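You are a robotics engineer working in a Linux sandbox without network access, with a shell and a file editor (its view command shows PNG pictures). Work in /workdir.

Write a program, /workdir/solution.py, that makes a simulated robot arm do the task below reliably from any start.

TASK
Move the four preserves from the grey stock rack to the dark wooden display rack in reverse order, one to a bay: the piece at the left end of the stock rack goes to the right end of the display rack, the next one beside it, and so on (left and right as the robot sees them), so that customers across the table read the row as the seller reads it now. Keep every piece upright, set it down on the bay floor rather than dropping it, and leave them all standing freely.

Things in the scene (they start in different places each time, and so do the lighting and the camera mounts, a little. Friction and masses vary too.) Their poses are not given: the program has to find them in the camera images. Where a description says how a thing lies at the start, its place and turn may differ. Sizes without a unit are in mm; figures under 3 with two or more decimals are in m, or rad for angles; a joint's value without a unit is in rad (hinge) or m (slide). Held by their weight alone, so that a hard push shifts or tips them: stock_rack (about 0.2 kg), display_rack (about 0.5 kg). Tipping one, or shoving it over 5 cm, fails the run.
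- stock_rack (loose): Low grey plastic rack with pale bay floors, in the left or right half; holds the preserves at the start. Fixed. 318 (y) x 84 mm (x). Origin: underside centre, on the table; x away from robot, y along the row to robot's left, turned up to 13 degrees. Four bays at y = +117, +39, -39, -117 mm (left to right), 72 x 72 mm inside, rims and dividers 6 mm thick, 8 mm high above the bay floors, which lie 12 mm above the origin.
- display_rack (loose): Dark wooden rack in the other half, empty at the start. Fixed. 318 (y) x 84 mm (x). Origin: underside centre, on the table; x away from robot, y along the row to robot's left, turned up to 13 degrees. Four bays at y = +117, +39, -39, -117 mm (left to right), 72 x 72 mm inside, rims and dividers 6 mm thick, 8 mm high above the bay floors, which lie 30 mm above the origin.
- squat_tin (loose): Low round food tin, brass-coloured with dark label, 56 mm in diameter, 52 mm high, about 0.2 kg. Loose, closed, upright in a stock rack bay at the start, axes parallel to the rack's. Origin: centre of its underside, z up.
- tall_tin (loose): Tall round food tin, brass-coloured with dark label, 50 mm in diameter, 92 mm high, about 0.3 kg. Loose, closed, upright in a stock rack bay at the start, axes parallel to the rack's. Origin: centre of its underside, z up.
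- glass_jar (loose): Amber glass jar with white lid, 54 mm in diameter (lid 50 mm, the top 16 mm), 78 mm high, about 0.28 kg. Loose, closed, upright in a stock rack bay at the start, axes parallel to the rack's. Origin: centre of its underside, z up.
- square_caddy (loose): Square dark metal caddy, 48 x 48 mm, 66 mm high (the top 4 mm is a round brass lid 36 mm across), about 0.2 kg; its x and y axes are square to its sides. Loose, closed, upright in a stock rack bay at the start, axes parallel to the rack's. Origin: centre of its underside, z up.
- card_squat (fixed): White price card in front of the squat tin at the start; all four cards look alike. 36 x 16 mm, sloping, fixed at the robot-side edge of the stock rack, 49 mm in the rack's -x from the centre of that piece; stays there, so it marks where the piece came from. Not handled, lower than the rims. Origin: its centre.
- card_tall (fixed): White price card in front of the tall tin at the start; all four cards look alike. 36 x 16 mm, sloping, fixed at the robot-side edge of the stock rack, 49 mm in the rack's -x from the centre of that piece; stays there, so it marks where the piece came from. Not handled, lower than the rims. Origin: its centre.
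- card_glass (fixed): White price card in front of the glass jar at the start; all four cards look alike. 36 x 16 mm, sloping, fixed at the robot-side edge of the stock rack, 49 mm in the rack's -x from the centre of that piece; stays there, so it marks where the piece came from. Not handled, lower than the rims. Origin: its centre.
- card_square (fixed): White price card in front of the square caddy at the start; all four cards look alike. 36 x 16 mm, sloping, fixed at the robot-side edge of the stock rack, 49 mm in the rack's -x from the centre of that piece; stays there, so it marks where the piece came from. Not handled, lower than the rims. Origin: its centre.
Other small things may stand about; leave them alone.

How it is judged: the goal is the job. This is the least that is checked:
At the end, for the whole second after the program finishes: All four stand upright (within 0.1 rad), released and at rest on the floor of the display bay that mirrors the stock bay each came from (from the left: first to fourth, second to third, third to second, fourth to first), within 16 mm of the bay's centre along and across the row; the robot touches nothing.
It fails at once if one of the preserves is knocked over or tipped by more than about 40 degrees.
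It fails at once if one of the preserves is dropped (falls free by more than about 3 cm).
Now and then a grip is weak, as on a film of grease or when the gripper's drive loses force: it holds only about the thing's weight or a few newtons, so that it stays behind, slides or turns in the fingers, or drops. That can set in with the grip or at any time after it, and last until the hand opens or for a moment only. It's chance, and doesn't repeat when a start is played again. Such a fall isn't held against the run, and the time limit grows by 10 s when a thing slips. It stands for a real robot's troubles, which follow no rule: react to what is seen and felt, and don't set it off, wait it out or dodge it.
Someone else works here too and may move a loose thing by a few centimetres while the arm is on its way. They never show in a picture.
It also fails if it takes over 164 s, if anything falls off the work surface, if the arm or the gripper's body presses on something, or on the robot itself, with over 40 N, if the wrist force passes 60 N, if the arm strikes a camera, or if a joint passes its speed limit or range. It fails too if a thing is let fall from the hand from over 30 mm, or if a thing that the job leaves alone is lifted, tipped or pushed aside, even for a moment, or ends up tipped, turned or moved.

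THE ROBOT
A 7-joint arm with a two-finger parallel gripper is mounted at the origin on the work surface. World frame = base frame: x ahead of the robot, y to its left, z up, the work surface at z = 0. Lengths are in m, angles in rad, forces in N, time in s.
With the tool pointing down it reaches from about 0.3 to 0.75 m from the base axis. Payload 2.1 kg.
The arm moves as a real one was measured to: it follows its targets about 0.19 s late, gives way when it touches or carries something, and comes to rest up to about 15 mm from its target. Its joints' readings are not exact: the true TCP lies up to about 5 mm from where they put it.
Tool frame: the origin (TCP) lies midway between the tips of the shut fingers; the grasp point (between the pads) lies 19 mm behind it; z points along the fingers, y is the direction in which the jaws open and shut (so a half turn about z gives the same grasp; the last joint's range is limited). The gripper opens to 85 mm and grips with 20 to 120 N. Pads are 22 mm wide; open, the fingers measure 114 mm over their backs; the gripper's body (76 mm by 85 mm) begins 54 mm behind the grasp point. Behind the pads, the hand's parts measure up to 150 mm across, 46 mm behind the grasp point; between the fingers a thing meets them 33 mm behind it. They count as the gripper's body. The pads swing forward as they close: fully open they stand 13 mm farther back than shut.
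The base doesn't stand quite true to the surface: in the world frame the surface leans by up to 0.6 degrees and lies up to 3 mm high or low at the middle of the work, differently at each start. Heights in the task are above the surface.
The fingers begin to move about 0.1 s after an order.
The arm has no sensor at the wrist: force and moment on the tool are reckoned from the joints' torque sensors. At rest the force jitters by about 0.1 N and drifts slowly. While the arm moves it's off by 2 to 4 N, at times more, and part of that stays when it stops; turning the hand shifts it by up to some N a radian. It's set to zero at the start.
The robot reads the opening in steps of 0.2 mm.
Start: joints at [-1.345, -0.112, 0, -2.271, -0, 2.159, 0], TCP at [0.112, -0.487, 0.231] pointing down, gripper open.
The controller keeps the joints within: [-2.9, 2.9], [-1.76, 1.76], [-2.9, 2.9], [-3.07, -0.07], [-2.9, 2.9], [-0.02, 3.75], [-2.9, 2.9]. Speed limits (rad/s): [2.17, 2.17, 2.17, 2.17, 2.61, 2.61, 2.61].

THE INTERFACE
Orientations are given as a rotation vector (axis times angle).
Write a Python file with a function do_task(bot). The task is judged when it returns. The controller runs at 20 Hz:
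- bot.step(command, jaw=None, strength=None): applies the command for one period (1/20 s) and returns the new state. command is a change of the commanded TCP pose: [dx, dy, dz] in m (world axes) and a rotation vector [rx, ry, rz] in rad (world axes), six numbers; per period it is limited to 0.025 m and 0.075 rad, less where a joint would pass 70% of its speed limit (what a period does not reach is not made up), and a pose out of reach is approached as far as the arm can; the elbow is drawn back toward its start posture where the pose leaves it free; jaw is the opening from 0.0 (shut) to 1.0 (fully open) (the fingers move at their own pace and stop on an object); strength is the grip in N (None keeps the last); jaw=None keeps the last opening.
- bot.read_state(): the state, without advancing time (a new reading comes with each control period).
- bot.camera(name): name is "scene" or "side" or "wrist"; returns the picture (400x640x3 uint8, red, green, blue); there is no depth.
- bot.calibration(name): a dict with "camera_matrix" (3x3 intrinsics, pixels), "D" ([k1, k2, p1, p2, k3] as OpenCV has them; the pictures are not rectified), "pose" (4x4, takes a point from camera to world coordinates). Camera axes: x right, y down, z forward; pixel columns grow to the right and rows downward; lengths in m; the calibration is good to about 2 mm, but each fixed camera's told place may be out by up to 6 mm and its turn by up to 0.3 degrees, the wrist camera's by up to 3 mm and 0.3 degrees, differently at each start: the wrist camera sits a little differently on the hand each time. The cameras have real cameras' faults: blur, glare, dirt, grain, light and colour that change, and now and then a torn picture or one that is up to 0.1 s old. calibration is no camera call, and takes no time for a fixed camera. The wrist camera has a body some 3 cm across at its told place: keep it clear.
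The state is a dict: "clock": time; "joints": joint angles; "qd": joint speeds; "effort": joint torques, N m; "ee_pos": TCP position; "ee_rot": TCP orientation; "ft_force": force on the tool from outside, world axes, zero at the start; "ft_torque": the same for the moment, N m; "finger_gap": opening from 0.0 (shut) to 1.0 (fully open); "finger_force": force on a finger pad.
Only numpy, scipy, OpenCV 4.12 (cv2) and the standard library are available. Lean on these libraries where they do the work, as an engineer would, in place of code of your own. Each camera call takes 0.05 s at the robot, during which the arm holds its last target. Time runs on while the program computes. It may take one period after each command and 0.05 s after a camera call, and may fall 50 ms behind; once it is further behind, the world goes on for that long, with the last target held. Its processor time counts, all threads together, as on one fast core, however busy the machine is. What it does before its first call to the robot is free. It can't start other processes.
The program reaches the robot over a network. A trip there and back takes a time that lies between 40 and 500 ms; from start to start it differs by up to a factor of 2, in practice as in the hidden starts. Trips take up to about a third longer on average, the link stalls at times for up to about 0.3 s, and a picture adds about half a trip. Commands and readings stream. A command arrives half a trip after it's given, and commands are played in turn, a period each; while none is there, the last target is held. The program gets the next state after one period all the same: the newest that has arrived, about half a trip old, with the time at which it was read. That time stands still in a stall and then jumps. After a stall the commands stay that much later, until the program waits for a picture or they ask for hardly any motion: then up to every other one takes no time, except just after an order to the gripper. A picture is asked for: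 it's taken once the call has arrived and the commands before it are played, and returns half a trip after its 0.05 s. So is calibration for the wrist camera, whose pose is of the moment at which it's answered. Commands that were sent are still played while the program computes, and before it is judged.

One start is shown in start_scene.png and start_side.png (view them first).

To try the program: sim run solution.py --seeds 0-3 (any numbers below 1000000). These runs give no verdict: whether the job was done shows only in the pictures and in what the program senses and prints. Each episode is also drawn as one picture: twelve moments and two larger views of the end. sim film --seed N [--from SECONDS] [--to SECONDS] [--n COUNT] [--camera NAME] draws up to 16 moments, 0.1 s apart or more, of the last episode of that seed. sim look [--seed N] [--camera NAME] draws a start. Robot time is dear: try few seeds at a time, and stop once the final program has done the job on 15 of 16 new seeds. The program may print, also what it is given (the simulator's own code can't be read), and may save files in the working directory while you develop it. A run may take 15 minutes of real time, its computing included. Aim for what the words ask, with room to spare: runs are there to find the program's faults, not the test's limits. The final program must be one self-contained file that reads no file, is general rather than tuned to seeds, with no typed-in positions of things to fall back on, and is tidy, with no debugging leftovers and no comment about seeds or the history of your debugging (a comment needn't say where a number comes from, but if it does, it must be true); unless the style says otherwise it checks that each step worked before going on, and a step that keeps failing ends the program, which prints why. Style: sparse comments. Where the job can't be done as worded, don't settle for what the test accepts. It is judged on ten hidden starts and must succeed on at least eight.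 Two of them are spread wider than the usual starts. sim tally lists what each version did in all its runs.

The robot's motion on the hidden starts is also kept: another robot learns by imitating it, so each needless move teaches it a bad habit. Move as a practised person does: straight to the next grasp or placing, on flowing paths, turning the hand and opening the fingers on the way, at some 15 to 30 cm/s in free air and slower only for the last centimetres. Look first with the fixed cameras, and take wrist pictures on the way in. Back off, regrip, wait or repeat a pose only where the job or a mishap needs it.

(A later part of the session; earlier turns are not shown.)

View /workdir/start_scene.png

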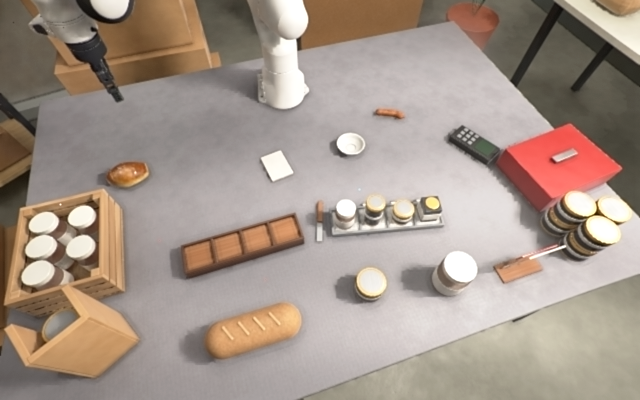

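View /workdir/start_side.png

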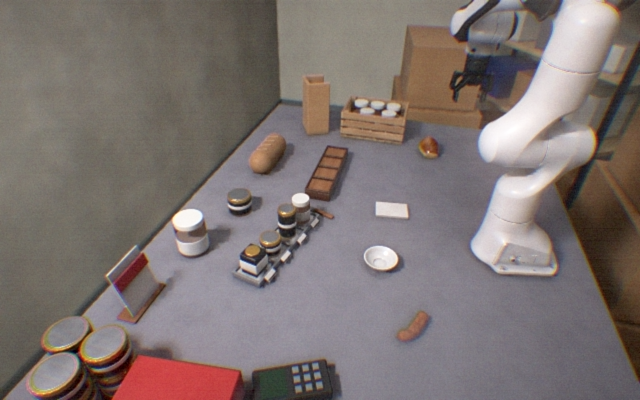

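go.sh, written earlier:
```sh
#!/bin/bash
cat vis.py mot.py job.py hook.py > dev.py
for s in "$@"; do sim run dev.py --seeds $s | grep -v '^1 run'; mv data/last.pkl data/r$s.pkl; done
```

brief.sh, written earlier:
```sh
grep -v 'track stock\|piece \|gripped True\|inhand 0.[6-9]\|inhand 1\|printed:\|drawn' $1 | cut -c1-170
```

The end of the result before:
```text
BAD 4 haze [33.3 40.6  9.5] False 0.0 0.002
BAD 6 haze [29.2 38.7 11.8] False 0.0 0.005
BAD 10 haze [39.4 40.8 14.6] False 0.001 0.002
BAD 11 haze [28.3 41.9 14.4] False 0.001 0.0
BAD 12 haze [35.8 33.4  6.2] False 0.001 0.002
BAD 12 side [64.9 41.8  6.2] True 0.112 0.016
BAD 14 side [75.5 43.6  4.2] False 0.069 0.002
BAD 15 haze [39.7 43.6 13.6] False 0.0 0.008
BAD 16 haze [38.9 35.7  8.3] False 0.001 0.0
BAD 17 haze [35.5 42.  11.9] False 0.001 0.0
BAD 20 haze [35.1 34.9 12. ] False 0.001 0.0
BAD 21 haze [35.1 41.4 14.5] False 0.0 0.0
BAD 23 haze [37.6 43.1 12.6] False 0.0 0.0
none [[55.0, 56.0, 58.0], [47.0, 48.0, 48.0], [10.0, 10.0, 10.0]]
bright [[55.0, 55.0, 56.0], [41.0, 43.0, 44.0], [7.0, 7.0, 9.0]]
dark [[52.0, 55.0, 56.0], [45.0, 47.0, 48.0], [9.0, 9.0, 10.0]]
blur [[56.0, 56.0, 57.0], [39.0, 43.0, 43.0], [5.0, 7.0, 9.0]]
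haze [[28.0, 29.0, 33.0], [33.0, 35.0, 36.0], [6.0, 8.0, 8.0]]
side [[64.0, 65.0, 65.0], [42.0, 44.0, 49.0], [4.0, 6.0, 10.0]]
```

```bash
cd /workdir; python3 - <<'E'
s=open('vis.py').read().replace("display_score > 0.4 and","display_score > 0.25 and");open('vis.py','w').write(s)
s=open('job.py').read()
s=s.replace('''        for cameras in (("scene", "side"), ("scene", "side"), ("side", "scene")):
            self.pieces = find_racks(*map(self.arm.look, cameras), self.stock, self.display)''','''        for _ in range(3):
            self.pieces = find_racks(self.arm.look("scene"), self.arm.look("side"), self.stock, self.display)''').replace("(0.42 if rack is self.display else 0.25)","(0.36 if rack is self.display else 0.25)")
open('job.py','w').write(s)
E
cat > build.py <<'E'
import re
s=''.join(open(f).read() for f in('vis.py','mot.py','job.py'))
s=''.join(l for l in s.splitlines(True) if not re.match(r'\s*DV?\(',l)).replace('a=overview','overview')
open('solution.py','w').write(s)
E
python3 build.py; cat -n solution.py | sed -n '1,75p;205,420p'
```

```bash
cd /workdir; cat mot.py job.py
```

```text
     1	import itertools
     2	from collections import namedtuple
     3	
     4	import cv2
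     5	import numpy as np
     6	from scipy import ndimage
     7	from scipy.spatial.transform import Rotation
     8	
     9	cv2.setNumThreads(1)
    10	
    11	UP = np.array([0.0, 0.0, 1.0])
    12	BAY_Y = (0.117, 0.039, -0.039, -0.117)
    13	BAY_PITCH, BAY_HALF, RIM = 0.078, 0.036, 0.008
    14	RACK_HALF = np.array([0.042, 0.159])
    15	
    16	# How far a fit may shift (x, y, z) and turn (about x, y, z) a thing.
    17	FLAT = np.array([0.01, 0.01, 0, 0, 0, 0.1])
    18	UPRIGHT = np.array([0.01, 0.01, 0.003, 0, 0, 0.1])
    19	LOOSE = np.array([0.008, 0.008, 0.006, 0.1, 0.1, 0.1])
    20	
    21	BRIGHT_WARM_YELLOW = np.array([[0.18, 0.33, 0.09], [0.9, 0.1, -1.0], [0.0, 1.5, -1.5]])
    22	
    23	# Expected step across an edge, as (brightness, warmth); ANY accepts every contrast.
    24	ANY, LIGHTER, DARKER = (0.0, 0.0), (1.0, 0.0), (-1.0, 0.0)
    25	WARMER, COOLER = (0.0, 1.0), (0.0, -1.0)
    26	FROM_BRASS, FROM_WOOD = (-0.7, -0.7), (-0.5, -0.87)
    27	TO_AMBER, FROM_AMBER = (-0.8, 0.6), (0.8, -0.6)
    28	
    29	# rings: (radius, height of top, height of foot, step going outward)
    30	# bands: (radius, height, step going upward)
    31	Kind = namedtuple("Kind", "name radius height square rings bands")
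    32	KINDS = (
    33	    Kind("squat tin", 0.028, 0.052, False,
    34	         ((0.028, 0.051, 0.047, COOLER), (0.0235, 0.052, 0.052, WARMER)),
    35	         ((0.0285, 0.0335, DARKER), (0.0285, 0.0195, LIGHTER))),
    36	    Kind("tall tin", 0.025, 0.092, False,
    37	         ((0.025, 0.091, 0.087, COOLER), (0.0205, 0.092, 0.092, WARMER)),
    38	         ((0.0255, 0.052, DARKER), (0.0255, 0.038, LIGHTER))),
    39	    Kind("glass jar", 0.027, 0.078, False,
    40	         ((0.0253, 0.077, 0.064, DARKER),),
    41	         ((0.0273, 0.047, TO_AMBER), (0.0273, 0.012, FROM_AMBER))),
    42	    Kind("square caddy", 0.024, 0.066, True,
    43	         ((0.0184, 0.066, 0.063, FROM_BRASS),),
    44	         ((0.0243, 0.046, DARKER), (0.0243, 0.015, LIGHTER))),
    45	)
    46	ORDERS = np.array(list(itertools.permutations(range(4))))
    47	
    48	
    49	def pose_of(position, yaw=0.0):
    50	    pose = np.eye(4)
    51	    pose[:2, :2] = [[np.cos(yaw), -np.sin(yaw)], [np.sin(yaw), np.cos(yaw)]]
    52	    pose[:3, 3] = position
    53	    return pose
    54	
    55	
    56	def yaw_of(pose):
    57	    return np.arctan2(pose[1, 0], pose[0, 0])
    58	
    59	
    60	def to_world(pose, points):
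    61	    return np.asarray(points) @ pose[:3, :3].T + pose[:3, 3]
    62	
    63	
    64	def to_local(pose, points):
    65	    return (np.asarray(points) - pose[:3, 3]) @ pose[:3, :3]
    66	
    67	
    68	def nudged(pose, change):
    69	    """The pose shifted by change[:3] and turned about its own origin by change[3:]."""
    70	    out = pose.copy()
    71	    out[:3, :3] = Rotation.from_rotvec(change[3:]).as_matrix() @ pose[:3, :3]
    72	    out[:3, 3] += change[:3]
    73	    return out
    74	
    75	
   205	        depth = np.maximum(seen[..., 2], 0.01)
   206	        return np.stack([seen[..., i] / depth * float(self.K[i, i]) + float(self.K[i, 2])
   207	                         for i in (0, 1)], -1).astype(np.float32)
   208	
   209	    def flatten(self, layer, xs, ys, z):
   210	        at = self.project(level_grid(xs, ys, z))
   211	        return cv2.remap(layer, at, None, cv2.INTER_LINEAR, borderMode=cv2.BORDER_REPLICATE)
   212	
   213	    def outline(self, things, others=()):
   214	        """Visible edge samples of the things: world points, image normals, expected steps."""
   215	        eye, parts = self.pose[:3, 3], []
   216	        for thing in things:
   217	            rows = thing.edges(to_local(thing.pose, eye))
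   218	            turn = thing.pose[:3, :3].T
   219	            rows = np.hstack([to_world(thing.pose, rows[:, :3]), rows[:, 3:6] @ turn,
   220	                              rows[:, 6:9] @ turn, rows[:, 9:]])
   221	            for other in (*things, *others):
   222	                if other is not thing:
   223	                    rows = rows[~other.hides(to_local(other.pose, eye), to_local(other.pose, rows[:, :3]))]
   224	            parts.append(rows)
   225	        rows = np.vstack(parts)
   226	        points = rows[:, :3]
   227	        at = self.project(points)
   228	        along = self.project(points + 0.001 * rows[:, 3:6]) - at
   229	        across = self.project(points + 0.001 * rows[:, 6:9]) - at
   230	        normals = along[:, ::-1] * [1, -1] / (np.linalg.norm(along, axis=1, keepdims=True) + 1e-9)
   231	        normals *= np.where((normals * across).sum(1) < 0, -1, 1)[:, None]
   232	        keep = self.clear(at)
   233	        return points[keep], normals[keep].astype(np.float32), rows[keep, 9:].astype(np.float32)
   234	
   235	    def clear(self, at):
   236	        height, width = self.image.shape[:2]
   237	        inside = ((at > 3) & (at < (width - 4, height - 4))).all(-1)
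   238	        if self.hand is not None:
   239	            inside &= self.hand[np.clip(at[..., 1], 0, height - 1).astype(int),
   240	                                np.clip(at[..., 0], 0, width - 1).astype(int)] == 0
   241	        return inside
   242	
   243	    def response(self, at, normals, steps):
   244	        slope = cv2.remap(self.slope, at, None, cv2.INTER_LINEAR)
   245	        light = slope[..., 0] * normals[:, 0] + slope[..., 2] * normals[:, 1]
   246	        warm = slope[..., 1] * normals[:, 0] + slope[..., 3] * normals[:, 1]
   247	        signed = light * steps[:, 0] + warm * steps[:, 1]
   248	        free = ~steps.any(1)
   249	        signed[:, free] = 0.6 * np.hypot(light[:, free], warm[:, free])
   250	        return signed, slope
   251	
   252	    def scores(self, outline, shifts):
   253	        """Agreement, at most 1, of the outline with the picture for each shift in the world."""
   254	        points, normals, steps = outline
   255	        if len(points) < 8:
   256	            return np.zeros(len(shifts))
   257	        seen = to_local(self.pose, points).astype(np.float32)
   258	        at = self.pixels(seen + (shifts @ self.pose[:3, :3]).astype(np.float32)[:, None])
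   259	        signed, slope = self.response(at, normals, steps)
   260	        return (signed / np.sqrt(np.einsum("ijk,ijk->ij", slope, slope) * 0.5 + signed ** 2 * 0.5 + 0.06 ** 2)).mean(1)
   261	
   262	    def score(self, things, others=()):
   263	        return self.scores(self.outline(things, others), np.zeros((1, 3)))[0]
   264	
   265	    def search(self, things, others, shifts, turns=(0.0,), axis=UP):
   266	        """Moves the things as one to the shift and turn that agree best with the picture."""
   267	        centre, starts = things[0].pose[:3, 3], [thing.pose for thing in things]
   268	        best = (-1.0, np.eye(4))
   269	        for turn in turns:
   270	            motion = nudged(pose_of(centre), np.r_[0, 0, 0, axis * turn]) @ pose_of(-centre)
   271	            for thing, start in zip(things, starts):
   272	                thing.pose = motion @ start
   273	            outline = self.outline(things, others)
   274	            stride = 1 + len(outline[0]) // 160
   275	            scores = self.scores([part[::stride] for part in outline], shifts)
   276	            if scores.max() > best[0]:
   277	                best = (scores.max(), pose_of(shifts[scores.argmax()]) @ motion)
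   278	        for thing, start in zip(things, starts):
   279	            thing.pose = best[1] @ start
   280	        return best[0]
   281	
   282	    def refine(self, things, others, spread, windows=(4, 3, 2)):
   283	        """Robust least squares on edge positions; spread is the prior on shift and turn."""
   284	        start, change = things[0].pose.copy(), np.zeros(6)
   285	        offsets = [np.linalg.inv(start) @ thing.pose for thing in things]
   286	        prior = np.diag(1 / np.maximum(spread, 1e-6) ** 2)
   287	        for window in windows:
   288	            points, normals, steps = self.outline(things, others)
   289	            if len(points) < 8:
   290	                return 0.0
   291	            at = self.project(points)
   292	            probe = np.arange(-window, window + 0.1, 0.25, dtype=np.float32)
   293	            signed = self.response(at + probe[:, None, None] * normals, normals, steps)[0]
   294	            peak = signed.max(0)
   295	            top = np.maximum(signed - 0.7 * peak, 0) + 1e-9
   296	            error = probe @ top / top.sum(0)
   297	            trust = np.clip(peak / 0.1, 0, 1) * (np.abs(probe[signed.argmax(0)]) < window)
   298	            arm = points - things[0].pose[:3, 3]
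   299	            moves = [np.broadcast_to(e, arm.shape) for e in np.eye(3)] + [np.cross(e, arm) for e in np.eye(3)]
   300	            jacobian = np.stack([((self.project(points + 1e-3 * m) - at) * normals).sum(1) * 1e3
   301	                                 for m in moves], 1).astype(float)
   302	            update = np.zeros(6)
   303	            for _ in range(4):
   304	                weight = 0.3 * trust / (1 + ((error - jacobian @ update) / (0.35 * window)) ** 2)
   305	                update = np.linalg.solve(jacobian.T * weight @ jacobian + prior,
   306	                                         jacobian.T @ (weight * error) - prior @ change)
   307	            change += update
   308	            for thing, offset in zip(things, offsets):
   309	                thing.pose = nudged(start, change) @ offset
   310	        return self.score(things, others)
   311	
   312	    def match(self, things, others, reach):
   313	        """Finds upright things within 'reach' of where they are thought to be."""
   314	        self.search(things, others, shift_grid(reach, 0.0025))
   315	        self.search(things, others, shift_grid(0.005, 0.00125, np.arange(-3, 4) * 0.0025))
   316	        return self.refine(things, others, UPRIGHT, (5, 3))
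   317	
   318	    def colours(self, rack, xs, ys, others):
   319	        """Colours on a grid (y by x) level with a rack's rims; NaN where it is hidden."""
   320	        grid = np.stack(np.meshgrid(xs, ys, rack.floor + RIM), -1)
   321	        points, eye = to_world(rack.pose, grid.reshape(-1, 3)), self.pose[:3, 3]
   322	        at = self.project(points)
   323	        seen = self.clear(at)
   324	        for other in others:
   325	            seen &= ~other.hides(to_local(other.pose, eye), to_local(other.pose, points))
   326	        colours = cv2.remap(self.colour, at[None], None, cv2.INTER_LINEAR)[0]
   327	        return np.where(seen[:, None], colours, np.nan).reshape(len(ys), len(xs), 3)
   328	
   329	    def divider_shift(self, rack, others, expected):
   330	        """The shift along the row that lays the cross rims on stripes of the side rims' colour.
   331	
   332	        Edges alone would mistake the rims' shadows for the rims."""
   333	        cell = 0.0005
   334	        sides = self.colours(rack, [-0.04, -0.038, 0.038, 0.04], np.arange(-39, 40) * 0.004, others)
   335	        if np.isnan(sides).all():
   336	            return 0.0
   337	        across = self.colours(rack, np.linspace(-0.028, 0.028, 9), np.arange(-360, 361) * cell, others)
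   338	        unlike = np.linalg.norm(across - np.nanmedian(sides, axis=(0, 1)), axis=2)
   339	        unlike = np.ma.masked_invalid(unlike / (unlike + 0.2))
   340	        shifts = np.arange(-26, 27)
   341	        rims = 360 + round(BAY_PITCH / cell) * np.arange(-2, 3)[:, None] + shifts
   342	        stripes = (unlike[rims - 10] + unlike[rims + 10]) / 2 - sum(unlike[rims + i] for i in (-3, 0, 3)) / 3
   343	        scores = stripes.sum((0, 2)).filled(0) / np.maximum(stripes.count((0, 2)), 5)
   344	        scores += 0.06 * np.exp(-((shifts * cell - expected) / 0.004) ** 2)
   345	        return shifts[scores.argmax()] * cell
   346	
   347	
   348	def shift_grid(reach, spacing, heights=(0.0,)):
   349	    axis = np.arange(-round(reach / spacing), round(reach / spacing) + 1) * spacing
   350	    return np.stack(np.meshgrid(axis, axis, heights, indexing="ij"), -1).reshape(-1, 3)
   351	
   352	
   353	def level_grid(xs, ys, z):
   354	    return np.stack(np.meshgrid(xs, ys, [z], indexing="ij"), -1)[:, :, 0]
   355	
   356	
   357	def beyond_rack(pose, points):
   358	    """How far points lie outside the footprint of a rack at this pose; negative inside it."""
   359	    return (np.abs(to_local(pose, points)[..., :2]) - RACK_HALF).max(-1)
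   360	
   361	
   362	def best_of(fits):
   363	    return max(fits, key=lambda fit: fit[0])
   364	
   365	
   366	def rack_candidates(evidence, xs, ys, count):
   367	    """Poses at which a rack-sized rectangle holds much evidence and its surroundings little."""
   368	    cell, found = xs[1] - xs[0], []
   369	    axis = np.arange(-0.2, 0.2 + cell / 2, cell)
   370	    yaws, maps = np.radians(np.arange(-24, 25, 4)), []
   371	    for yaw in yaws:
   372	        outside = beyond_rack(pose_of([0, 0, 0], yaw), level_grid(axis, axis, 0.0))
   373	        inner, border = outside < 0, (outside > 0.012) & (outside < 0.035)
   374	        maps.append(cv2.filter2D(evidence, -1, inner / inner.sum() - 0.7 * border / border.sum(),
   375	                                 borderType=cv2.BORDER_CONSTANT))
   376	    best, turn = np.max(maps, 0), np.argmax(maps, 0)
   377	    peaks = np.argwhere(best == ndimage.maximum_filter(best, round(0.1 / cell)))
   378	    for i, j in sorted(peaks, key=lambda p: -best[tuple(p)])[:count]:
   379	        found.append(pose_of([xs[i], ys[j], 0.0], yaws[turn[i, j]]))
   380	    return found
   381	
   382	
   383	def fit_row(view, stock, guess, reach):
   384	    """For each order of the pieces: the best agreement, and the stock rack's pose near a guess."""
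   385	    cell, stock.pose = 0.003, guess
   386	    shifts = shift_grid(reach, cell)
   387	    n = round(np.sqrt(len(shifts)))
   388	    maps = np.array([[ndimage.maximum_filter(
   389	        view.scores(view.outline([Piece(kind, stock.bay(bay))]), shifts).reshape(n, n), 2)
   390	        for kind in KINDS] for bay in range(4)])
   391	    scores, poses = np.full(len(ORDERS), -1.0), [guess] * len(ORDERS)
   392	    for turn in np.radians(np.arange(-12, 12.1, 1.5)):
   393	        turned = guess @ pose_of([0, 0, 0], turn)
   394	        moved = [(to_world(turned, [0, y, 0]) - to_world(guess, [0, y, 0]))[:2] / cell for y in BAY_Y]
   395	        aligned = np.array([np.roll(m, -np.round(d).astype(int), (1, 2)) for m, d in zip(maps, moved)])
   396	        total = aligned[np.arange(4), ORDERS].mean(1).reshape(len(ORDERS), -1)
   397	        for i in np.flatnonzero(total.max(1) > scores):
   398	            scores[i], poses[i] = total[i].max(), pose_of(shifts[total[i].argmax()]) @ turned
   399	    return scores, poses
   400	
   401	
   402	def find_racks(view, second_view, stock, display):
   403	    """Sets both racks' poses and returns the pieces from left to right, or None if unsure."""
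   404	    xs, ys = np.arange(0.25, 0.82, 0.005), np.arange(-0.64, 0.64, 0.005)
   405	    warmth = view.flatten(view.tone[..., 1].copy(), xs, ys, 0.025)
   406	    warmth = np.clip((warmth - np.median(warmth)) / 0.2, 0, 1)
   407	    fits = []
   408	    for pose in rack_candidates(warmth, xs, ys, 3):
   409	        display.pose = pose
   410	        view.search([display], (), shift_grid(0.018, 0.003), np.radians([-4, -2, 0, 2, 4]))
   411	        fits.append((view.refine([display], (), FLAT, (2, 2)), display.pose))
   412	    display_score, display.pose = best_of(fits)
   413	
   414	    detail = cv2.blur(np.minimum(np.linalg.norm(view.slope, axis=2), 0.15), (3, 3))
   415	    detail = view.flatten(detail, xs, ys, 0.035)
   416	    detail[beyond_rack(display.pose, level_grid(xs, ys, 0.0)) < 0.01] = np.median(detail)
   417	    rows = [fit_row(view, stock, pose, 0.06) for pose in rack_candidates(detail, xs, ys, 2)]
   418	    scores, poses = max(rows, key=lambda row: row[0].max())
   419	    scores = (scores + fit_row(second_view, stock, poses[scores.argmax()], 0.036)[0]) / 2
   420	    stock.pose = poses[scores.argmax()]
```

```text


PERIOD = 0.05
CRUISE, ACCELERATION, BRAKING = 0.28, 0.8, 0.5
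FULL_GAP, GRIP_FORCE = 0.085, 50.0
GRASP_DEPTH = 0.037  # TCP below the top of a piece
HAND_DOWN = np.array([[0.0, -1, 0, 0], [-1, 0, 0, 0], [0, 0, -1, 0], [0, 0, 0, 1]])


class Failure(Exception):
    pass


class Slipped(Exception):
    pass


def rotation_of(pose):
    return Rotation.from_matrix(pose[:3, :3])


def difference(pose, reference):
    return np.r_[pose[:3, 3] - reference[:3, 3],
                 (rotation_of(pose) * rotation_of(reference).inv()).as_rotvec()]


def raised(pose, height):
    return pose_of(UP * height) @ pose


def at_height(pose, z):
    return raised(pose, z - pose[2, 3])


def rounded(corners, radius):
    """Closely spaced points along a polyline whose corners are rounded off."""
    corners = [c for i, c in enumerate(corners) if i == 0 or np.linalg.norm(c - corners[i - 1]) > 1e-4]
    points, t = [corners[0]], np.linspace(0, 1, 16)[:, None]
    for i in range(1, len(corners) - 1):
        ends = []
        for j in (i - 1, i + 1):
            leg = corners[j] - corners[i]
            share = 0.95 if j in (0, len(corners) - 1) else 0.49
            wanted = radius if abs(leg[2]) > 0.9 * np.linalg.norm(leg) else 2 * radius
            ends.append(corners[i] + leg * min(share, wanted / np.linalg.norm(leg)))
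        points += list((1 - t) ** 2 * ends[0] + 2 * t * (1 - t) * corners[i] + t ** 2 * ends[1])
    points = np.array(points + [corners[-1]])
    run = np.r_[0, np.cumsum(np.linalg.norm(np.diff(points, axis=0), axis=1))]
    even = np.linspace(0, run[-1], max(5, int(run[-1] / 0.002)))
    return np.stack([np.interp(even, run, axis) for axis in points.T], 1), even


def trajectory(start, via, goal, speed, landing, turn_within):
    """Poses, one a period, along a smooth path; the last 'landing' metres are taken slowly."""
    points, run = rounded([start[:3, 3], *via, goal[:3, 3]], 0.05)
    length = max(run[-1], 1e-4)
    run = np.linspace(0, length, len(run))
    turn = difference(goal, start)[3:]
    cell = run[1]
    bend = np.linalg.norm(np.gradient(np.gradient(points, cell, axis=0), cell, axis=0), axis=1)
    turn_limit = 0.7 * length * (turn_within[1] - turn_within[0]) / (np.linalg.norm(turn) + 1e-6)
    limit = np.minimum(min(speed, turn_limit) ** 2, 1.2 / (bend + 1e-6))
    if landing:
        limit[run > length - landing] = np.minimum(limit, 0.045 ** 2)[run > length - landing]
    limit[[0, -1]] = 0
    past = run[:, None] - run
    pace = np.sqrt((limit + 2 * np.maximum(ACCELERATION * past, -BRAKING * past)).min(1))
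    times = np.r_[0, np.cumsum(2 * cell / (pace[1:] + pace[:-1]))]
    done = np.interp(np.arange(0, times[-1] + PERIOD, PERIOD), times, run)
    done = np.convolve(np.r_[0, done, length, length], np.ones(3) / 3, "valid")
    share = np.clip((done / length - turn_within[0]) / (turn_within[1] - turn_within[0]), 0, 1)
    share = share * share * (3 - 2 * share)
    places = np.stack([np.interp(done, run, axis) for axis in points.T], 1)
    return [nudged(start, np.r_[place - start[:3, 3], turn * part]) for place, part in zip(places, share)]


class Arm:
    """Streams poses to the robot and takes out the error with which it follows them."""

    def __init__(self, bot):
        self.bot = bot
        self.calibrations = {name: bot.calibration(name) for name in ("scene", "side", "wrist")}
        self.state = bot.read_state()
        self.target = self.command = self.pose
        self.mount = np.linalg.inv(self.pose) @ self.calibrations["wrist"]["pose"]
        self.error = np.zeros(6)
        self.sent = [self.command]
        self.forces = [self.state["ft_force"]]
        self.held_gap = None
        self.trips = []

    @property
    def pose(self):
        return nudged(np.eye(4), np.r_[self.state["ee_pos"], self.state["ee_rot"]])

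    @property
    def gap(self):
        return self.state["finger_gap"] * FULL_GAP

    @property
    def firm(self):
        return self.state["finger_force"] > 0.8 * GRIP_FORCE

    @property
    def force(self):
        return np.mean(self.forces[-2:], axis=0)

    @property
    def delay(self):
        """Periods from giving a command to reading its effect."""
        return round((0.19 + np.median(self.trips)) / PERIOD)

    def step(self, target=None, learn=(), **gripper):
        if target is not None:
            self.target = target
        if len(learn):
            recent = self.sent[-self.delay - 3:][:7]
            pose = self.pose
            match = min(recent, key=lambda sent: abs(sent[2, 3] + self.error[2] - pose[2, 3]))
            self.error[learn] += 0.18 * (difference(pose, match) - self.error)[learn]
            self.error = np.clip(self.error, -ERROR_LIMIT, ERROR_LIMIT)
        change = difference(nudged(self.target, -self.error), self.command)
        change /= max(1, np.linalg.norm(change[:3]) / 0.02, np.linalg.norm(change[3:]) / 0.06)
        self.command = nudged(self.command, change)
        self.sent = self.sent[-40:] + [self.command]
        self.state = self.bot.step(change, **gripper)
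        self.forces = self.forces[-40:] + [self.state["ft_force"]]
        if self.held_gap is not None and self.gap < self.held_gap - 0.012:
            self.held_gap = None
            raise Slipped

    def move(self, goal, via=(), speed=CRUISE, landing=0.0, turn_within=(0.1, 0.9), learn=(), until=None):
        """Returns False if 'until' ended the move early."""
        for pose in trajectory(self.target, via, goal, speed, landing, turn_within):
            self.step(pose, learn)
            if until and until():
                return False
        return True

    def hold(self, periods, **options):
        for _ in range(periods):
            self.step(**options)

    def rebase(self):
        """At rest: takes the pose reached as the target, so that the present error is known."""
        self.target = self.pose
        self.error = difference(self.target, self.command)

    def stop(self):
        """Halts, and takes back what is left of a descent."""
        self.target = at_height(self.target, max(self.target[2, 3], self.pose[2, 3]))
        self.hold(3, jaw=1.0 if self.held_gap is None else None)

    def touch_down(self, lowest):
        """Lets the arm arrive, then creeps down until the load is taken from the hand."""
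        free = np.median(self.forces[-8:-2], axis=0)
        for period in range(80):
            if self.force[2] - free[2] > 2.8:
                return True
            if self.pose[2, 3] < lowest:
                break
            if period < self.delay - 2:
                self.step(learn=SIDEWAYS)
            else:
                self.step(raised(self.target, -0.006 / max(7, self.delay)))
        return False

    def grip(self, width):
        """Closes the fingers; True if they came to press firmly on a thing of this width."""
        self.step(jaw=0.0, strength=GRIP_FORCE)
        for _ in range(self.delay + 16):
            before = self.gap
            self.step()
            if self.firm and before - self.gap < 0.0005:
                if abs(self.gap - width) > 0.006:
                    break
                self.held_gap = self.gap
                return True
        return False

    def release(self):
        self.held_gap = None
        for _ in range(60):
            if self.gap > 0.9 * FULL_GAP:
                return
            self.step(jaw=1.0)
        raise Failure("the fingers do not open")

    def look(self, name):
        before = self.bot.read_state()["clock"]
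        image = self.bot.camera(name)
        self.state = self.bot.read_state()
        self.trips.append(max(0.0, (self.state["clock"] - before - PERIOD) / 1.5))
        calibration = self.calibrations[name]
        if name != "wrist":
            return View(image, calibration, calibration["pose"], 0.7)
        return View(image, calibration, self.pose @ self.mount, 1.8, self.hand_mask(image.shape[:2]))

    def hand_mask(self, shape):
        mask = np.zeros(shape, np.uint8)
        (focal, _, centre), half = self.calibrations["wrist"]["camera_matrix"][0], self.gap / 2
        for side in (-1, 1):
            tip, root = (centre + side * (focal * half / depth - 6) for depth in (0.147, 0.105))
            outer, edge = tip + side * 70, centre + side * 400
            cv2.fillPoly(mask, [np.int32([(tip, 245), (outer, 250), (edge, 340), (edge, 400),
                                          (root, 400), (root, 345)])], 1)
        mask[376:] = 1
        return mask


ERROR_LIMIT = np.array([0.025] * 3 + [0.06] * 3)
SIDEWAYS = [0, 1, 3, 4, 5]


LANDING_DRIFT = 0.0035  # the arm creeps outward by this much as it comes to rest
TRIES = 5


def grasp_of(piece):
    grip = to_world(piece.pose, UP * (piece.kind.height - GRASP_DEPTH + 0.019)) - UP * 0.019
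    return pose_of(grip, yaw_of(piece.pose)) @ HAND_DOWN


def tilt_of(pose):
    return np.arccos(np.clip(pose[2, 2], -1, 1))


def apart(a, b):
    return np.linalg.norm(a[:2, 3] - b[:2, 3])


def within_reach(point):
    return point[0] > 0.25 and 0.3 < np.hypot(*point[:2]) < 0.82


def put(things, pose):
    """Moves the first thing to a pose, and the others with it."""
    motion = pose @ np.linalg.inv(things[0].pose)
    for thing in things:
        thing.pose = motion @ thing.pose


class Job:
    def __init__(self, bot):
        self.arm = Arm(bot)
        self.stock = Rack("stock rack", 0.012, ANY, DARKER)
        self.display = Rack("display rack", 0.030, COOLER, FROM_WOOD)
        for _ in range(3):
            self.pieces = find_racks(self.arm.look("scene"), self.arm.look("side"), self.stock, self.display)
            if self.pieces:
                break
        else:
            raise Failure("the racks were not found")
        self.support = {piece: self.stock for piece in self.pieces}
        self.in_hand = self.taken_at = None
        print("left to right:", ", ".join(piece.name for piece in self.pieces))

    def run(self):
        for index, piece in enumerate(self.pieces):
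            self.transfer(piece, 3 - index)
        arm = self.arm
        arm.move(at_height(arm.target, self.skyline(arm.target, arm.target) + 0.04))
        arm.hold(4)
        print("all four stand in the display rack")

    def transfer(self, piece, bay):
        lost = False
        for _ in range(TRIES):
            try:
                if lost or not self.look_at(piece):
                    self.find_fallen(piece)
                lost = False
                if self.support[piece] is self.display and self.seated(piece, bay):
                    return
                if self.pick(piece) and self.place(piece, bay):
                    return
            except Slipped:
                print(f"the {piece.name} slipped out of the fingers")
                piece.pose = at_height(self.arm.pose @ HAND_DOWN, self.display.floor)
                self.support[piece], lost = None, True
                self.arm.stop()
        raise Failure(f"the {piece.name} was not placed in {TRIES} tries")

    def others(self, piece):
        return [other for other in self.support if other is not piece]

    def skyline(self, start, end):
        """The height of the highest thing near the way between two poses."""
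        way = np.linspace(start[:2, 3], end[:2, 3], 40)
        tops = [piece.pose[2, 3] + piece.kind.height for piece in self.support
                if np.linalg.norm(way - piece.pose[:2, 3], axis=1).min() < 0.125]
        return max(tops + [0.06])

    def travel(self, above, load=0.0, until=None):
        """Up, across and down to just over 'above', with 'load' metres hanging below the TCP."""
        arm = self.arm
        start = arm.target
        hover = at_height(above, self.skyline(above, above) + load + 0.02)
        height = max(self.skyline(start, above) + load + 0.025, hover[2, 3] + 0.015)
        via = []
        if apart(start, above) > 0.015:
            if start[2, 3] < height - 0.02:
                via.append(at_height(start, height)[:3, 3])
            middle = np.r_[(start[:2, 3] + above[:2, 3]) / 2, (max(start[2, 3], height) + height) / 2]
            if np.hypot(*middle[:2]) < 0.36:
                middle[:2] *= 0.38 / np.hypot(*middle[:2])
                via.append(middle)
            via.append(at_height(above, height)[:3, 3])
        if not arm.move(hover, via, turn_within=(0.2, 0.9), until=until):
            return False
        arm.hold(3)
        return True

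    def descend(self, goal, clear, landing):
        """Lines up above the height 'clear', then goes straight down; False if it met something."""
        arm = self.arm
        top = at_height(goal, max(min(arm.target[2, 3], clear), goal[2, 3] + 0.005))
        rest = arm.force
        return arm.move(goal, [top[:3, 3]], 0.16, landing, (0.0, 0.5), SIDEWAYS,
                        until=lambda: arm.force[2] - rest[2] > 7)

    def with_load(self, rack):
        return [rack] + [piece for piece, support in self.support.items() if support is rack]

    def fit_rack(self, view, rack, held, reach, before):
        things = self.with_load(rack)
        score = view.match(things, held, reach)
        if rack is self.display:
            expected = to_local(rack.pose, before[:3, 3])[1] if rack.seen_closely else 0.0
            shift = view.divider_shift(rack, [*things[1:], *held], expected)
            put(things, rack.pose @ pose_of([0, shift, 0]))
        D('track',rack.name,score,to_local(before, rack.pose[:3, 3])*1e3,np.degrees(yaw_of(rack.pose)-yaw_of(before)));DV(view,things,held)
        return score > (0.36 if rack is self.display else 0.25)

    def track(self, view, rack, held=()):
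        """Updates a rack and what stands on it from a wrist picture; False if it is not seen."""
        things, before = self.with_load(rack), rack.pose
        seen = self.fit_rack(view, rack, held, 0.05, before)
        if not seen or abs(to_local(before, rack.pose[:3, 3])[1]) > 0.018:
            # The bays repeat, so only a view of the whole rack tells how far it has gone.
            put(things, before)
            overview = self.arm.look("scene")
            a=overview.search(things, held, shift_grid(0.066, 0.003), np.radians(np.arange(-12, 13, 4)))
            overview.refine(things, held, FLAT, (2, 2))
            D('  scene',a,to_local(before, rack.pose[:3, 3])*1e3,np.degrees(yaw_of(rack.pose)-yaw_of(before)))
            seen = self.fit_rack(view, rack, held, 0.025, before)
        # One picture gives the height only roughly.
        put(things, at_height(rack.pose, (rack.pose[2, 3] + before[2, 3]) / 2) if seen and rack is self.display
            else rack.pose if seen else before)
        rack.seen_closely |= seen
        return seen

    def look_at(self, piece):
        """Goes over a standing piece and updates its pose; False if it is not there."""
        self.travel(grasp_of(piece))
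        others, support = self.others(piece), self.support[piece]
        for reach, needed in ((0.008, 0.4), (0.02, 0.35)):
            view = self.arm.look("wrist")
            if support:
                self.track(view, support)
            start = piece.pose
            view.search([piece], others, shift_grid(reach, 0.002))
            score = view.refine([piece], others, UPRIGHT * [1, 1, 0.4, 0, 0, 0.2], (4, 3))
            D('piece',piece.name,score,difference(piece.pose,start)*1e3,piece.pose[2,3]*1e3);DV(view,[piece],others)
            if score > needed and all(apart(piece.pose, other.pose) > 0.04 for other in others):
                return True
            piece.pose = start
        return False

    def support_at(self, point):
        for rack in (self.stock, self.display):
            if (np.abs(to_local(rack.pose, point)[:2]) < RACK_HALF).all():
                return rack
        return None

    def search_area(self, view, piece, centre, reach):
        """The best agreement and pose for the piece standing anywhere near a point."""
        others, yaw = self.others(piece), yaw_of(self.display.pose)
        turns = np.radians([0, -15, 15, -30, 30, 45]) if piece.kind.square else (0.0,)
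        fits = []
        for point in filter(within_reach, centre + shift_grid(reach, 0.06)):
            for rack in {self.support_at(point + shift) for shift in shift_grid(0.03, 0.03)}:
                level = rack.pose[2, 3] + rack.floor if rack else 0.0
                piece.pose = pose_of([*point[:2], level], yaw)
                score = view.search([piece], others, shift_grid(0.03, 0.003), turns)
                if all(apart(piece.pose, other.pose) > 0.04 for other in others):
                    fits.append((score, piece.pose))
        best = [(0.0, piece.pose)]
        for _, piece.pose in sorted(fits, key=lambda fit: -fit[0])[:4]:
            view.search([piece], others, shift_grid(0.004, 0.002, np.arange(-2, 4) * 0.004))
            score = view.refine([piece], others, LOOSE * [1, 1, 1, 0.5, 0.5, 1], (5, 3))
            best.append((score * min(1, len(view.outline([piece], others)[0]) / 40), piece.pose))
        return max(best, key=lambda fit: fit[0])

    def find_fallen(self, piece):
        """Looks for a piece that is not where it should be, and ends above it."""
        arm, spot = self.arm, piece.pose
        self.support[piece] = None
        for last in (False, True):
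            self.travel(grasp_of(piece), 0.02)
            arm.release()
            view = arm.look("wrist")
            score, piece.pose = self.search_area(view, piece, spot[:3, 3], 0.12)
            D('fallen',score,piece.pose[:3,3]*1e3,tilt_of(piece.pose),spot[:3,3]*1e3);DV(view,[piece])
            if score > 0.5:
                if self.support_at(piece.pose[:3, 3]) is self.display:
                    self.track(view, self.display, [piece])
                self.support[piece] = self.support_at(piece.pose[:3, 3])
                self.choose_grip_direction(piece)
                if apart(piece.pose, arm.target) < 0.04 or self.look_at(piece):
                    return
            if last:
                break
            score, found = self.search_area(arm.look("scene"), piece, spot[:3, 3], 0.24)
            D('fallen scene',score,found[:3,3]*1e3)
            if score < 0.35 or not within_reach(found[:3, 3]):
                break
            spot = piece.pose = pose_of(found[:3, 3], yaw_of(spot))
            self.support[piece] = None
        raise Failure(f"the {piece.name} is not found standing; it has probably fallen over")

    def choose_grip_direction(self, piece):
        """Turns the piece's frame so that the fingers come down clear of other things."""
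        centre, options = piece.pose[:3, 3], []
        row = yaw_of((self.support[piece] or self.display).pose)
        turns = np.arange(-2, 3) * np.pi / 2 if piece.kind.square else row - yaw_of(piece.pose) + np.radians(np.arange(-90, 91, 15))
        for turn in turns:
            pose = piece.pose @ pose_of([0, 0, 0], turn)
            if abs(np.arctan2(centre[1], centre[0]) + np.pi / 2 - yaw_of(pose)) > 2.75:
                continue
            fingers = to_world(pose, [[x, 0, 0] for x in (-0.06, -0.04, 0.04, 0.06)])
            room = [np.linalg.norm((fingers - other.pose[:3, 3])[:, :2], axis=1).min() - other.kind.radius
                    for other in self.others(piece)]
            if self.support[piece] is not self.display:
                room.append((np.abs(to_local(self.display.pose, fingers)[:, :2]) - RACK_HALF).max(1).min())
            options.append((min(0.03, *room) - 0.005 * abs(yaw_of(pose) - row), pose))
        piece.pose = max(options, key=lambda option: option[0])[1]

    def pick(self, piece):
        arm = self.arm
        arm.rebase()
        grasp = grasp_of(piece)
        if not self.descend(grasp, self.skyline(grasp, grasp) + 0.015, 0.008):
            print(f"the fingers met something on the way to the {piece.name}")
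            arm.stop()
            return False
        arm.hold(1, learn=SIDEWAYS)
        return self.grip(piece)

    def grip(self, piece):
        arm = self.arm
        for _ in range(3):
            gripped = arm.grip(2 * piece.kind.radius)
            D('gripped',gripped,arm.gap*1e3,arm.state['finger_force'],difference(arm.pose,grasp_of(piece))*1e3,arm.state['ft_force'])
            if gripped:
                self.taken_at = arm.target
                self.in_hand = np.linalg.inv(arm.pose) @ piece.pose
                self.in_hand[1, 3] = 0.0
                del self.support[piece]
                return True
            print(f"no firm grip on the {piece.name}")
            missed = abs(arm.gap - 2 * piece.kind.radius) > 0.006
            arm.release()
            if missed:
                break
        return False

    def find_held(self, view, piece, good):
        """Updates where the piece sits in the fingers; it may have slid or turned."""
        hand = self.arm.pose
        start = piece.pose = hand @ self.in_hand
        view.search([piece], (), shift_grid(0.006, 0.0015, np.arange(-4, 4) * 0.003))
        fits = [(view.refine([piece], (), LOOSE * [1, 1, 1, 0.1, 0.1, 0.1], (8, 5, 3)) + 0.1, piece.pose)]
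        if fits[0][0] < good + 0.1:
            expected = len(view.outline([piece])[0])
            slides = np.array([hand[:3, 0] * x + hand[:3, 1] * y + hand[:3, 2] * z for y in (-0.002, 0, 0.002)
                               for x in np.arange(-0.016, 0.017, 0.002) for z in np.arange(-0.008, 0.037, 0.003)])
            for turn in np.radians(np.arange(-24, 25, 8)):
                piece.pose = nudged(hand, np.r_[0, 0, 0, hand[:3, 1] * turn]) @ self.in_hand
                view.search([piece], (), slides)
                score = view.refine([piece], (), LOOSE * [1, 1, 1, 0.5, 0.2, 0.2], (6, 3))
                fits.append((score * min(1, len(view.outline([piece])[0]) / max(expected, 1)), piece.pose))
        score, piece.pose = max(fits, key=lambda fit: fit[0])
        D('inhand',score,np.array([f[0] for f in fits])*100,difference(piece.pose,start)*1e3); DV(view,[piece])
        if score < 0.42:
            piece.pose = start
            return False
        self.in_hand = np.linalg.inv(hand) @ piece.pose
        return True

    def placing_pose(self, bay):
        """The hand pose that stands the held piece in a bay, leaning no further than is safe."""
        floor = self.display.bay(bay)
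        floor[:2, 3] *= 1 - LANDING_DRIFT / np.hypot(*floor[:2, 3])
        square = floor @ HAND_DOWN
        lean = difference(floor @ np.linalg.inv(self.in_hand), square)[3:]
        goal = nudged(square, np.r_[0, 0, 0, lean / max(1, np.linalg.norm(lean) / 0.17)])
        goal[:3, 3] -= goal[:3, :3] @ self.in_hand[:3, 3]
        return goal

    def seated(self, piece, bay):
        offset = to_local(self.display.bay(bay), piece.pose[:3, 3])
        room = BAY_HALF - piece.kind.radius + 0.003
        D('seated?',offset*1e3,tilt_of(piece.pose))
        return np.abs(offset[:2]).max() < room and tilt_of(piece.pose) < 0.1

    def aim(self, piece, bay):
        """From above the bay: finds piece and rack anew and returns the placing pose."""
        for _ in range(3):
            view = self.arm.look("wrist")
            held = self.find_held(view, piece, 0.75)
            if self.track(view, self.display, [piece]) and held:
                return self.placing_pose(bay)
            self.arm.hold(2)
        raise Failure(f"the {piece.name} and the display rack were not both seen")

    def seen_seated(self, piece, bay):
        """With the hand down: whether the piece between the fingers stands in its bay."""
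        view, before = self.arm.look("wrist"), self.display.pose
        held = self.find_held(view, piece, 0.5)
        # The hand shades the rack here, so the picture counts only if it shows a clear shift.
        if not self.fit_rack(view, self.display, [piece], 0.025, before) or apart(self.display.pose, before) < 0.012:
            put(self.with_load(self.display), before)
        return held and self.seated(piece, bay)

    def carry(self, piece, bay):
        """Takes the piece over its bay; if the grip fails while it is lifted, takes it anew."""
        arm = self.arm
        for _ in range(TRIES):
            if self.travel(self.placing_pose(bay), self.in_hand[2, 3],
                           lambda: not arm.firm and apart(arm.target, self.taken_at) < 0.01):
                return True
            print(f"the grip on the {piece.name} has gone weak")
            self.descend(self.taken_at, self.taken_at[2, 3] + 0.04, 0.008)
            arm.hold(4)
            arm.release()
            self.support[piece] = self.support_at(piece.pose[:3, 3])
            if not self.grip(piece):
                break
        return False

    def place(self, piece, bay):
        arm = self.arm
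        if not self.carry(piece, bay):
            return False
        for _ in range(TRIES):
            goal = self.aim(piece, bay)
            arm.rebase()
            if self.descend(raised(goal, -0.002), arm.target[2, 3] - 0.008, 0.015):
                landed = arm.touch_down(goal[2, 3] - 0.013)
                if landed and arm.pose[2, 3] < goal[2, 3] + 0.006:
                    break
            else:
                landed = True
                arm.stop()
            D('check',landed,difference(arm.pose,goal)*1e3,arm.force)
            if self.seen_seated(piece, bay):
                if piece.pose[2, 3] < self.display.bay(bay)[2, 3] + (0.012 if landed else 0.003):
                    break
            print(f"the {piece.name} did not come down in its bay")
            self.travel(self.placing_pose(bay), self.in_hand[2, 3])
        else:
            raise Failure(f"the {piece.name} does not go into its bay")
        D('touch',difference(arm.pose,goal)*1e3,arm.force)
        arm.held_gap = None
        arm.hold(4, jaw=1.0)
        placed = self.seen_seated(piece, bay)
        piece.pose = pose_of([*piece.pose[:2, 3], self.display.bay(bay)[2, 3]], yaw_of(self.display.pose))
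        self.support[piece] = self.display
        arm.release()
        return placed


def do_task(bot):
    try:
        Job(bot).run()
    except Failure as failure:
        print("stopped:", failure)
```

```bash
cd /workdir; python3 - <<'E'
def sub(s,a,b):
    assert a in s,a
    return s.replace(a,b)
v=open('vis.py').read();m=open('mot.py').read();j=open('job.py').read()
v='"""Moves four preserves from the stock rack to the display rack in reverse order."""\n'+v
v=sub(v,"turns=(0.0,), axis=UP):","turns=(0.0,)):")
v=sub(v,"nudged(pose_of(centre), np.r_[0, 0, 0, axis * turn]) @ pose_of(-centre)","pose_of(centre, turn) @ pose_of(-centre)")
v=sub(v,"windows=(4, 3, 2)):","windows):")
v=sub(v,'''        return (signed / np.sqrt(np.einsum("ijk,ijk->ij", slope, slope) * 0.5 + signed ** 2 * 0.5 + 0.06 ** 2)).mean(1)''','''        contrast = (np.einsum("ijk,ijk->ij", slope, slope) + signed ** 2) / 2
        return (signed / np.sqrt(contrast + 0.06 ** 2)).mean(1)''')
v=sub(v,"Agreement, at most 1, of","Agreement, up to about 1, of")
v=sub(v,'''            arm = points - things[0].pose[:3, 3]
            moves = [np.broadcast_to(e, arm.shape) for e in np.eye(3)] + [np.cross(e, arm) for e in np.eye(3)]''','''            moves = [*np.eye(3), *(np.cross(axis, points - things[0].pose[:3, 3]) for axis in np.eye(3))]''')
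v=sub(v,'''        """The shift along the row that lays the cross rims on stripes of the side rims' colour.

        Edges alone would mistake the rims' shadows for the rims."""''','''        """Finds the dividers by the side rims' colour, as edges alone confuse them with shadows."""''')
v=sub(v,"xs, ys, 3):","xs, ys, 4):");v=sub(v,"xs, ys, 2)]","xs, ys, 3)]")
v=sub(v,"    cell, found = xs[1] - xs[0], []\n","    cell = xs[1] - xs[0]\n")
v=sub(v,'''    for i, j in sorted(peaks, key=lambda p: -best[tuple(p)])[:count]:
        found.append(pose_of([xs[i], ys[j], 0.0], yaws[turn[i, j]]))
    return found''','''    peaks = sorted(peaks, key=lambda peak: -best[tuple(peak)])[:count]
    return [pose_of([xs[i], ys[j], 0.0], yaws[turn[i, j]]) for i, j in peaks]''')
v=sub(v,"        self.kind, self.name, self.pose = kind, kind.name, pose","        self.kind, self.name, self.pose = kind, kind.name, pose").replace("def __init__(self, kind, pose=None)","def __init__(self, kind, pose)")
# gather constants and small helpers at the top
a=m.index("PERIOD =");b=m.index("class Failure");consts=m[a:b].rstrip()+'''
PAD_CENTRE = 0.019  # behind the TCP
ERROR_LIMIT = np.array([0.015] * 3 + [0.05] * 3)
SIDEWAYS = [0, 1, 3, 4, 5]
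LANDING_DRIFT = 0.0035  # the arm creeps outward by about this much as it sets a piece down
TRIES = 5
'''
m="\n\n"+m[b:m.index("\n\nERROR_LIMIT")]
j="\n\n"+j[j.index("def grasp_of"):]
v=sub(v,"permutations(range(4))))\n","permutations(range(4))))\n\n"+consts)
m=sub(m,"else 2 * radius","else 1.4 * radius")
m=sub(m,'''        """At rest: takes the pose reached as the target, so that the present error is known."""
        self.target = self.pose
        self.error = difference(self.target, self.command)''','''        """At rest: counts further commands from the pose actually reached."""
        self.target = self.command = self.pose
        self.sent, self.error = [self.command], np.zeros(6)''')
m=sub(m,'''            recent = self.sent[-self.delay - 3:][:7]
''','''            recent = self.sent[-self.delay - 3:][:7]
''')
m=sub(m,"""        self.target = self.command = self.pose
        self.mount""","""        self.rebase()
        self.mount""").replace("        self.error = np.zeros(6)\n        self.sent = [self.command]\n","")
m=sub(m,"self.sent, self.error = [self.command], np.zeros(6)","self.sent, self.error = [self.command] * 40, np.zeros(6)")
m=sub(m,"def move(self, goal, via=(), speed=CRUISE, landing=0.0, turn_within=(0.1, 0.9),","def move(self, goal, via=(), speed=CRUISE, landing=0.0, turn_within=(0.2, 0.9),")
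j=sub(j,"arm.move(hover, via, turn_within=(0.2, 0.9), until=until)","arm.move(hover, via, until=until)")
j=sub(j,"GRASP_DEPTH + 0.019)) - UP * 0.019","GRASP_DEPTH + PAD_CENTRE)) - UP * PAD_CENTRE")
j=sub(j,"load + 0.025, hover","load + 0.028, hover")
j=sub(j,'''        # One picture gives the height only roughly.
        put(things, at_height(rack.pose, (rack.pose[2, 3] + before[2, 3]) / 2) if seen and rack is self.display
            else rack.pose if seen else before)
''','''        if not seen:
            put(things, before)
        elif rack is self.display:
            put(things, at_height(rack.pose, (rack.pose[2, 3] + before[2, 3]) / 2))
''')
j=sub(j,"(np.abs(to_local(rack.pose, point)[:2]) < RACK_HALF).all()","beyond_rack(rack.pose, point) < 0")
j=sub(j,"(np.abs(to_local(self.display.pose, fingers)[:, :2]) - RACK_HALF).max(1).min()","beyond_rack(self.display.pose, fingers).min()")
j=sub(j,'''        for _, piece.pose in sorted(fits, key=lambda fit: -fit[0])[:4]:
''','''        for _, pose in sorted(fits, key=lambda fit: -fit[0])[:4]:
            piece.pose = pose
''')
j=sub(j,"return max(best, key=lambda fit: fit[0])","return best_of(best)");j=sub(j,"max(fits, key=lambda fit: fit[0])","best_of(fits)");j=sub(j,"max(options, key=lambda option: option[0])","best_of(options)")
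j=sub(j,'''        turns = np.arange(-2, 3) * np.pi / 2 if piece.kind.square else row - yaw_of(piece.pose) + np.radians(np.arange(-90, 91, 15))
''','''        if piece.kind.square:
            turns = np.radians([-180, -90, 0, 90])
        else:
            turns = row - yaw_of(piece.pose) + np.radians(np.arange(-90, 91, 15))
''')
j=sub(j,'''            if abs(np.arctan2(centre[1], centre[0]) + np.pi / 2 - yaw_of(pose)) > 2.75:''','''            last_joint = np.arctan2(centre[1], centre[0]) + np.pi / 2 - yaw_of(pose)
            if abs(last_joint) > 2.75:''')
j=sub(j,"def find_held(self, view, piece, good):","def find_held(self, view, piece, good, tilt):")
j=sub(j,"LOOSE * [1, 1, 1, 0.1, 0.1, 0.1], (8, 5, 3)) + 0.1, piece.pose)]\n        if fits[0][0] < good + 0.1:","np.r_[LOOSE[:3], tilt, tilt, 0.01], (8, 5, 3)) + 0.1, piece.pose)]\n        if fits[0][0] < good + 0.1:")
j=sub(j,'''        fits = [(view.refine([piece], (), np.r_[LOOSE[:3], tilt, tilt, 0.01], (8, 5, 3)) + 0.1, piece.pose)]
        if fits[0][0] < good + 0.1:''','''        score = view.refine([piece], (), np.r_[LOOSE[:3], tilt, tilt, 0.01], (8, 5, 3))
        fits = [(score + 0.1, piece.pose)]
        if score < good:''')
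j=sub(j,"find_held(view, piece, 0.75)","find_held(view, piece, good=0.75, tilt=0.01)");j=sub(j,"find_held(view, piece, 0.5)","find_held(view, piece, good=0.5, tilt=0.04)")
j=sub(j,"def seated(self, piece, bay):","def seated(self, piece, bay, slack=0.003):");j=sub(j,"kind.radius + 0.003\n","kind.radius + slack\n")
j=sub(j,"def seen_seated(self, piece, bay):","def seen_seated(self, piece, bay, slack):");j=sub(j,"held and self.seated(piece, bay)","held and self.seated(piece, bay, slack)")
j=sub(j,'''        if not self.fit_rack(view, self.display, [piece], 0.025, before) or apart(self.display.pose, before) < 0.012:''','''        seen = self.fit_rack(view, self.display, [piece], 0.025, before)
        if not seen or apart(self.display.pose, before) < 0.012:''')
j=sub(j,"if self.seen_seated(piece, bay):","if self.seen_seated(piece, bay, slack=-0.001):");j=sub(j,"placed = self.seen_seated(piece, bay)","placed = self.seen_seated(piece, bay, slack=0.003)")
j=sub(j,'''        arm.hold(4)
        print("all four stand in the display rack")''','''        print("all four are placed in the display rack")''')
open('vis.py','w').write(v);open('mot.py','w').write(m);open('job.py','w').write(j)
h=open('hook.py').read()
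h+='''
import os
_pp=Job.placing_pose;_aim=Job.aim;_n=[0]
def _aim2(self,p,b):
    g=_aim(self,p,b);_n[0]+=1
    if DROP and ('a',_n[0]) in DROP: print('MIS-AIM');g=pose_of(DROP['a',_n[0]])@g
    return g
Job.aim=_aim2
'''
open('hook.py','w').write(h)
E
DROP="{('a',1):[.012,0,0],('a',3):[0,.02,0],('a',5):[0,-.012,0]}" ./go.sh 21 > o.txt; sh brief.sh o.txt
```

```text
seed 21: ran (51.37 s, 1.13 s of it while the program computed)
  peaks (forces smoothed over 0.04 s; joint_speed as a share of its limit): {'wrist_N': 8.71, 'joint_speed': 0.43}
    1.5 racks 0.67 [40.4,60.4]
    left to right: squat tin, glass jar, tall tin, square caddy
    11.1 track display rack 0.87 [9.4,-0.,4.2] -1.02
    MIS-AIM
    13.1 touch [-1.4,1.2,1.1,8.2,2.8,9.3] [-1.9,0.8,2.5]
    13.6 track display rack 0.55 [-0.3,1.2,-1.4] -0.17
    13.6 seated? [7.7,4.7,-2.4] 0.01
    21.5 track display rack 0.86 [-1.3,1.6,1.3] 0.26
    23.6 touch [3.4,0.9,0.5,8.1,-3.8,-3.6] [0.3,0.2,-0.5]
    24.2 track display rack 0.79 [-1.5,-1.9,-0.6] -0.32
    24.2 seated? [1.1,2.6,-0.8] 0.01
    30.9 track display rack 0.87 [-1.4,-1.8,0.6] -0.39
    MIS-AIM
    32.4 check True [1.,-2.,6.7,-1.3,8.4,6.7] [-0.3,-0.1,1.9]
    32.7 track display rack 0.84 [-2.1,-0.8,-0.8] -0.09
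    32.7 seated? [-4.2,18.6,7.] 0.00
    the tall tin did not come down in its bay
    34.5 track display rack 0.88 [-1.7,-0.,-0.8] -0.01
    36.6 touch [0.8,0.,-0.9,0.8,-0.9,1.5] [0.4,0.8,0.8]
    37.2 track display rack 0.81 [0.1,0.2,0.] -0.10
    37.2 seated? [-1.3,0.1,-1.6] 0.01
    43.4 track display rack 0.88 [-0.1,1.4,-1.1] 0.06
    MIS-AIM
    44.7 check True [-0.7,-0.9,10.1,-3.6,14.6,0.8] [-0.5,0.9,3.4]
    45.1 track display rack 0.86 [-1.3,-0.8,0.] -0.02
    45.1 seated? [1.,-12.8,9.] 0.02
    the square caddy did not come down in its bay
    46.6 track display rack 0.89 [-2.,-0.9,-1.3] -0.22
    48.3 touch [-0.6,1.6,2.8,3.2,6.2,-0.6] [-0.3,-1.4,1.2]
    48.9 track display rack 0.64 [0.2,4.4,0.8] 0.30
    48.9 seated? [-3.4,1.6,2.4] 0.04
    all four are placed in the display rack
```

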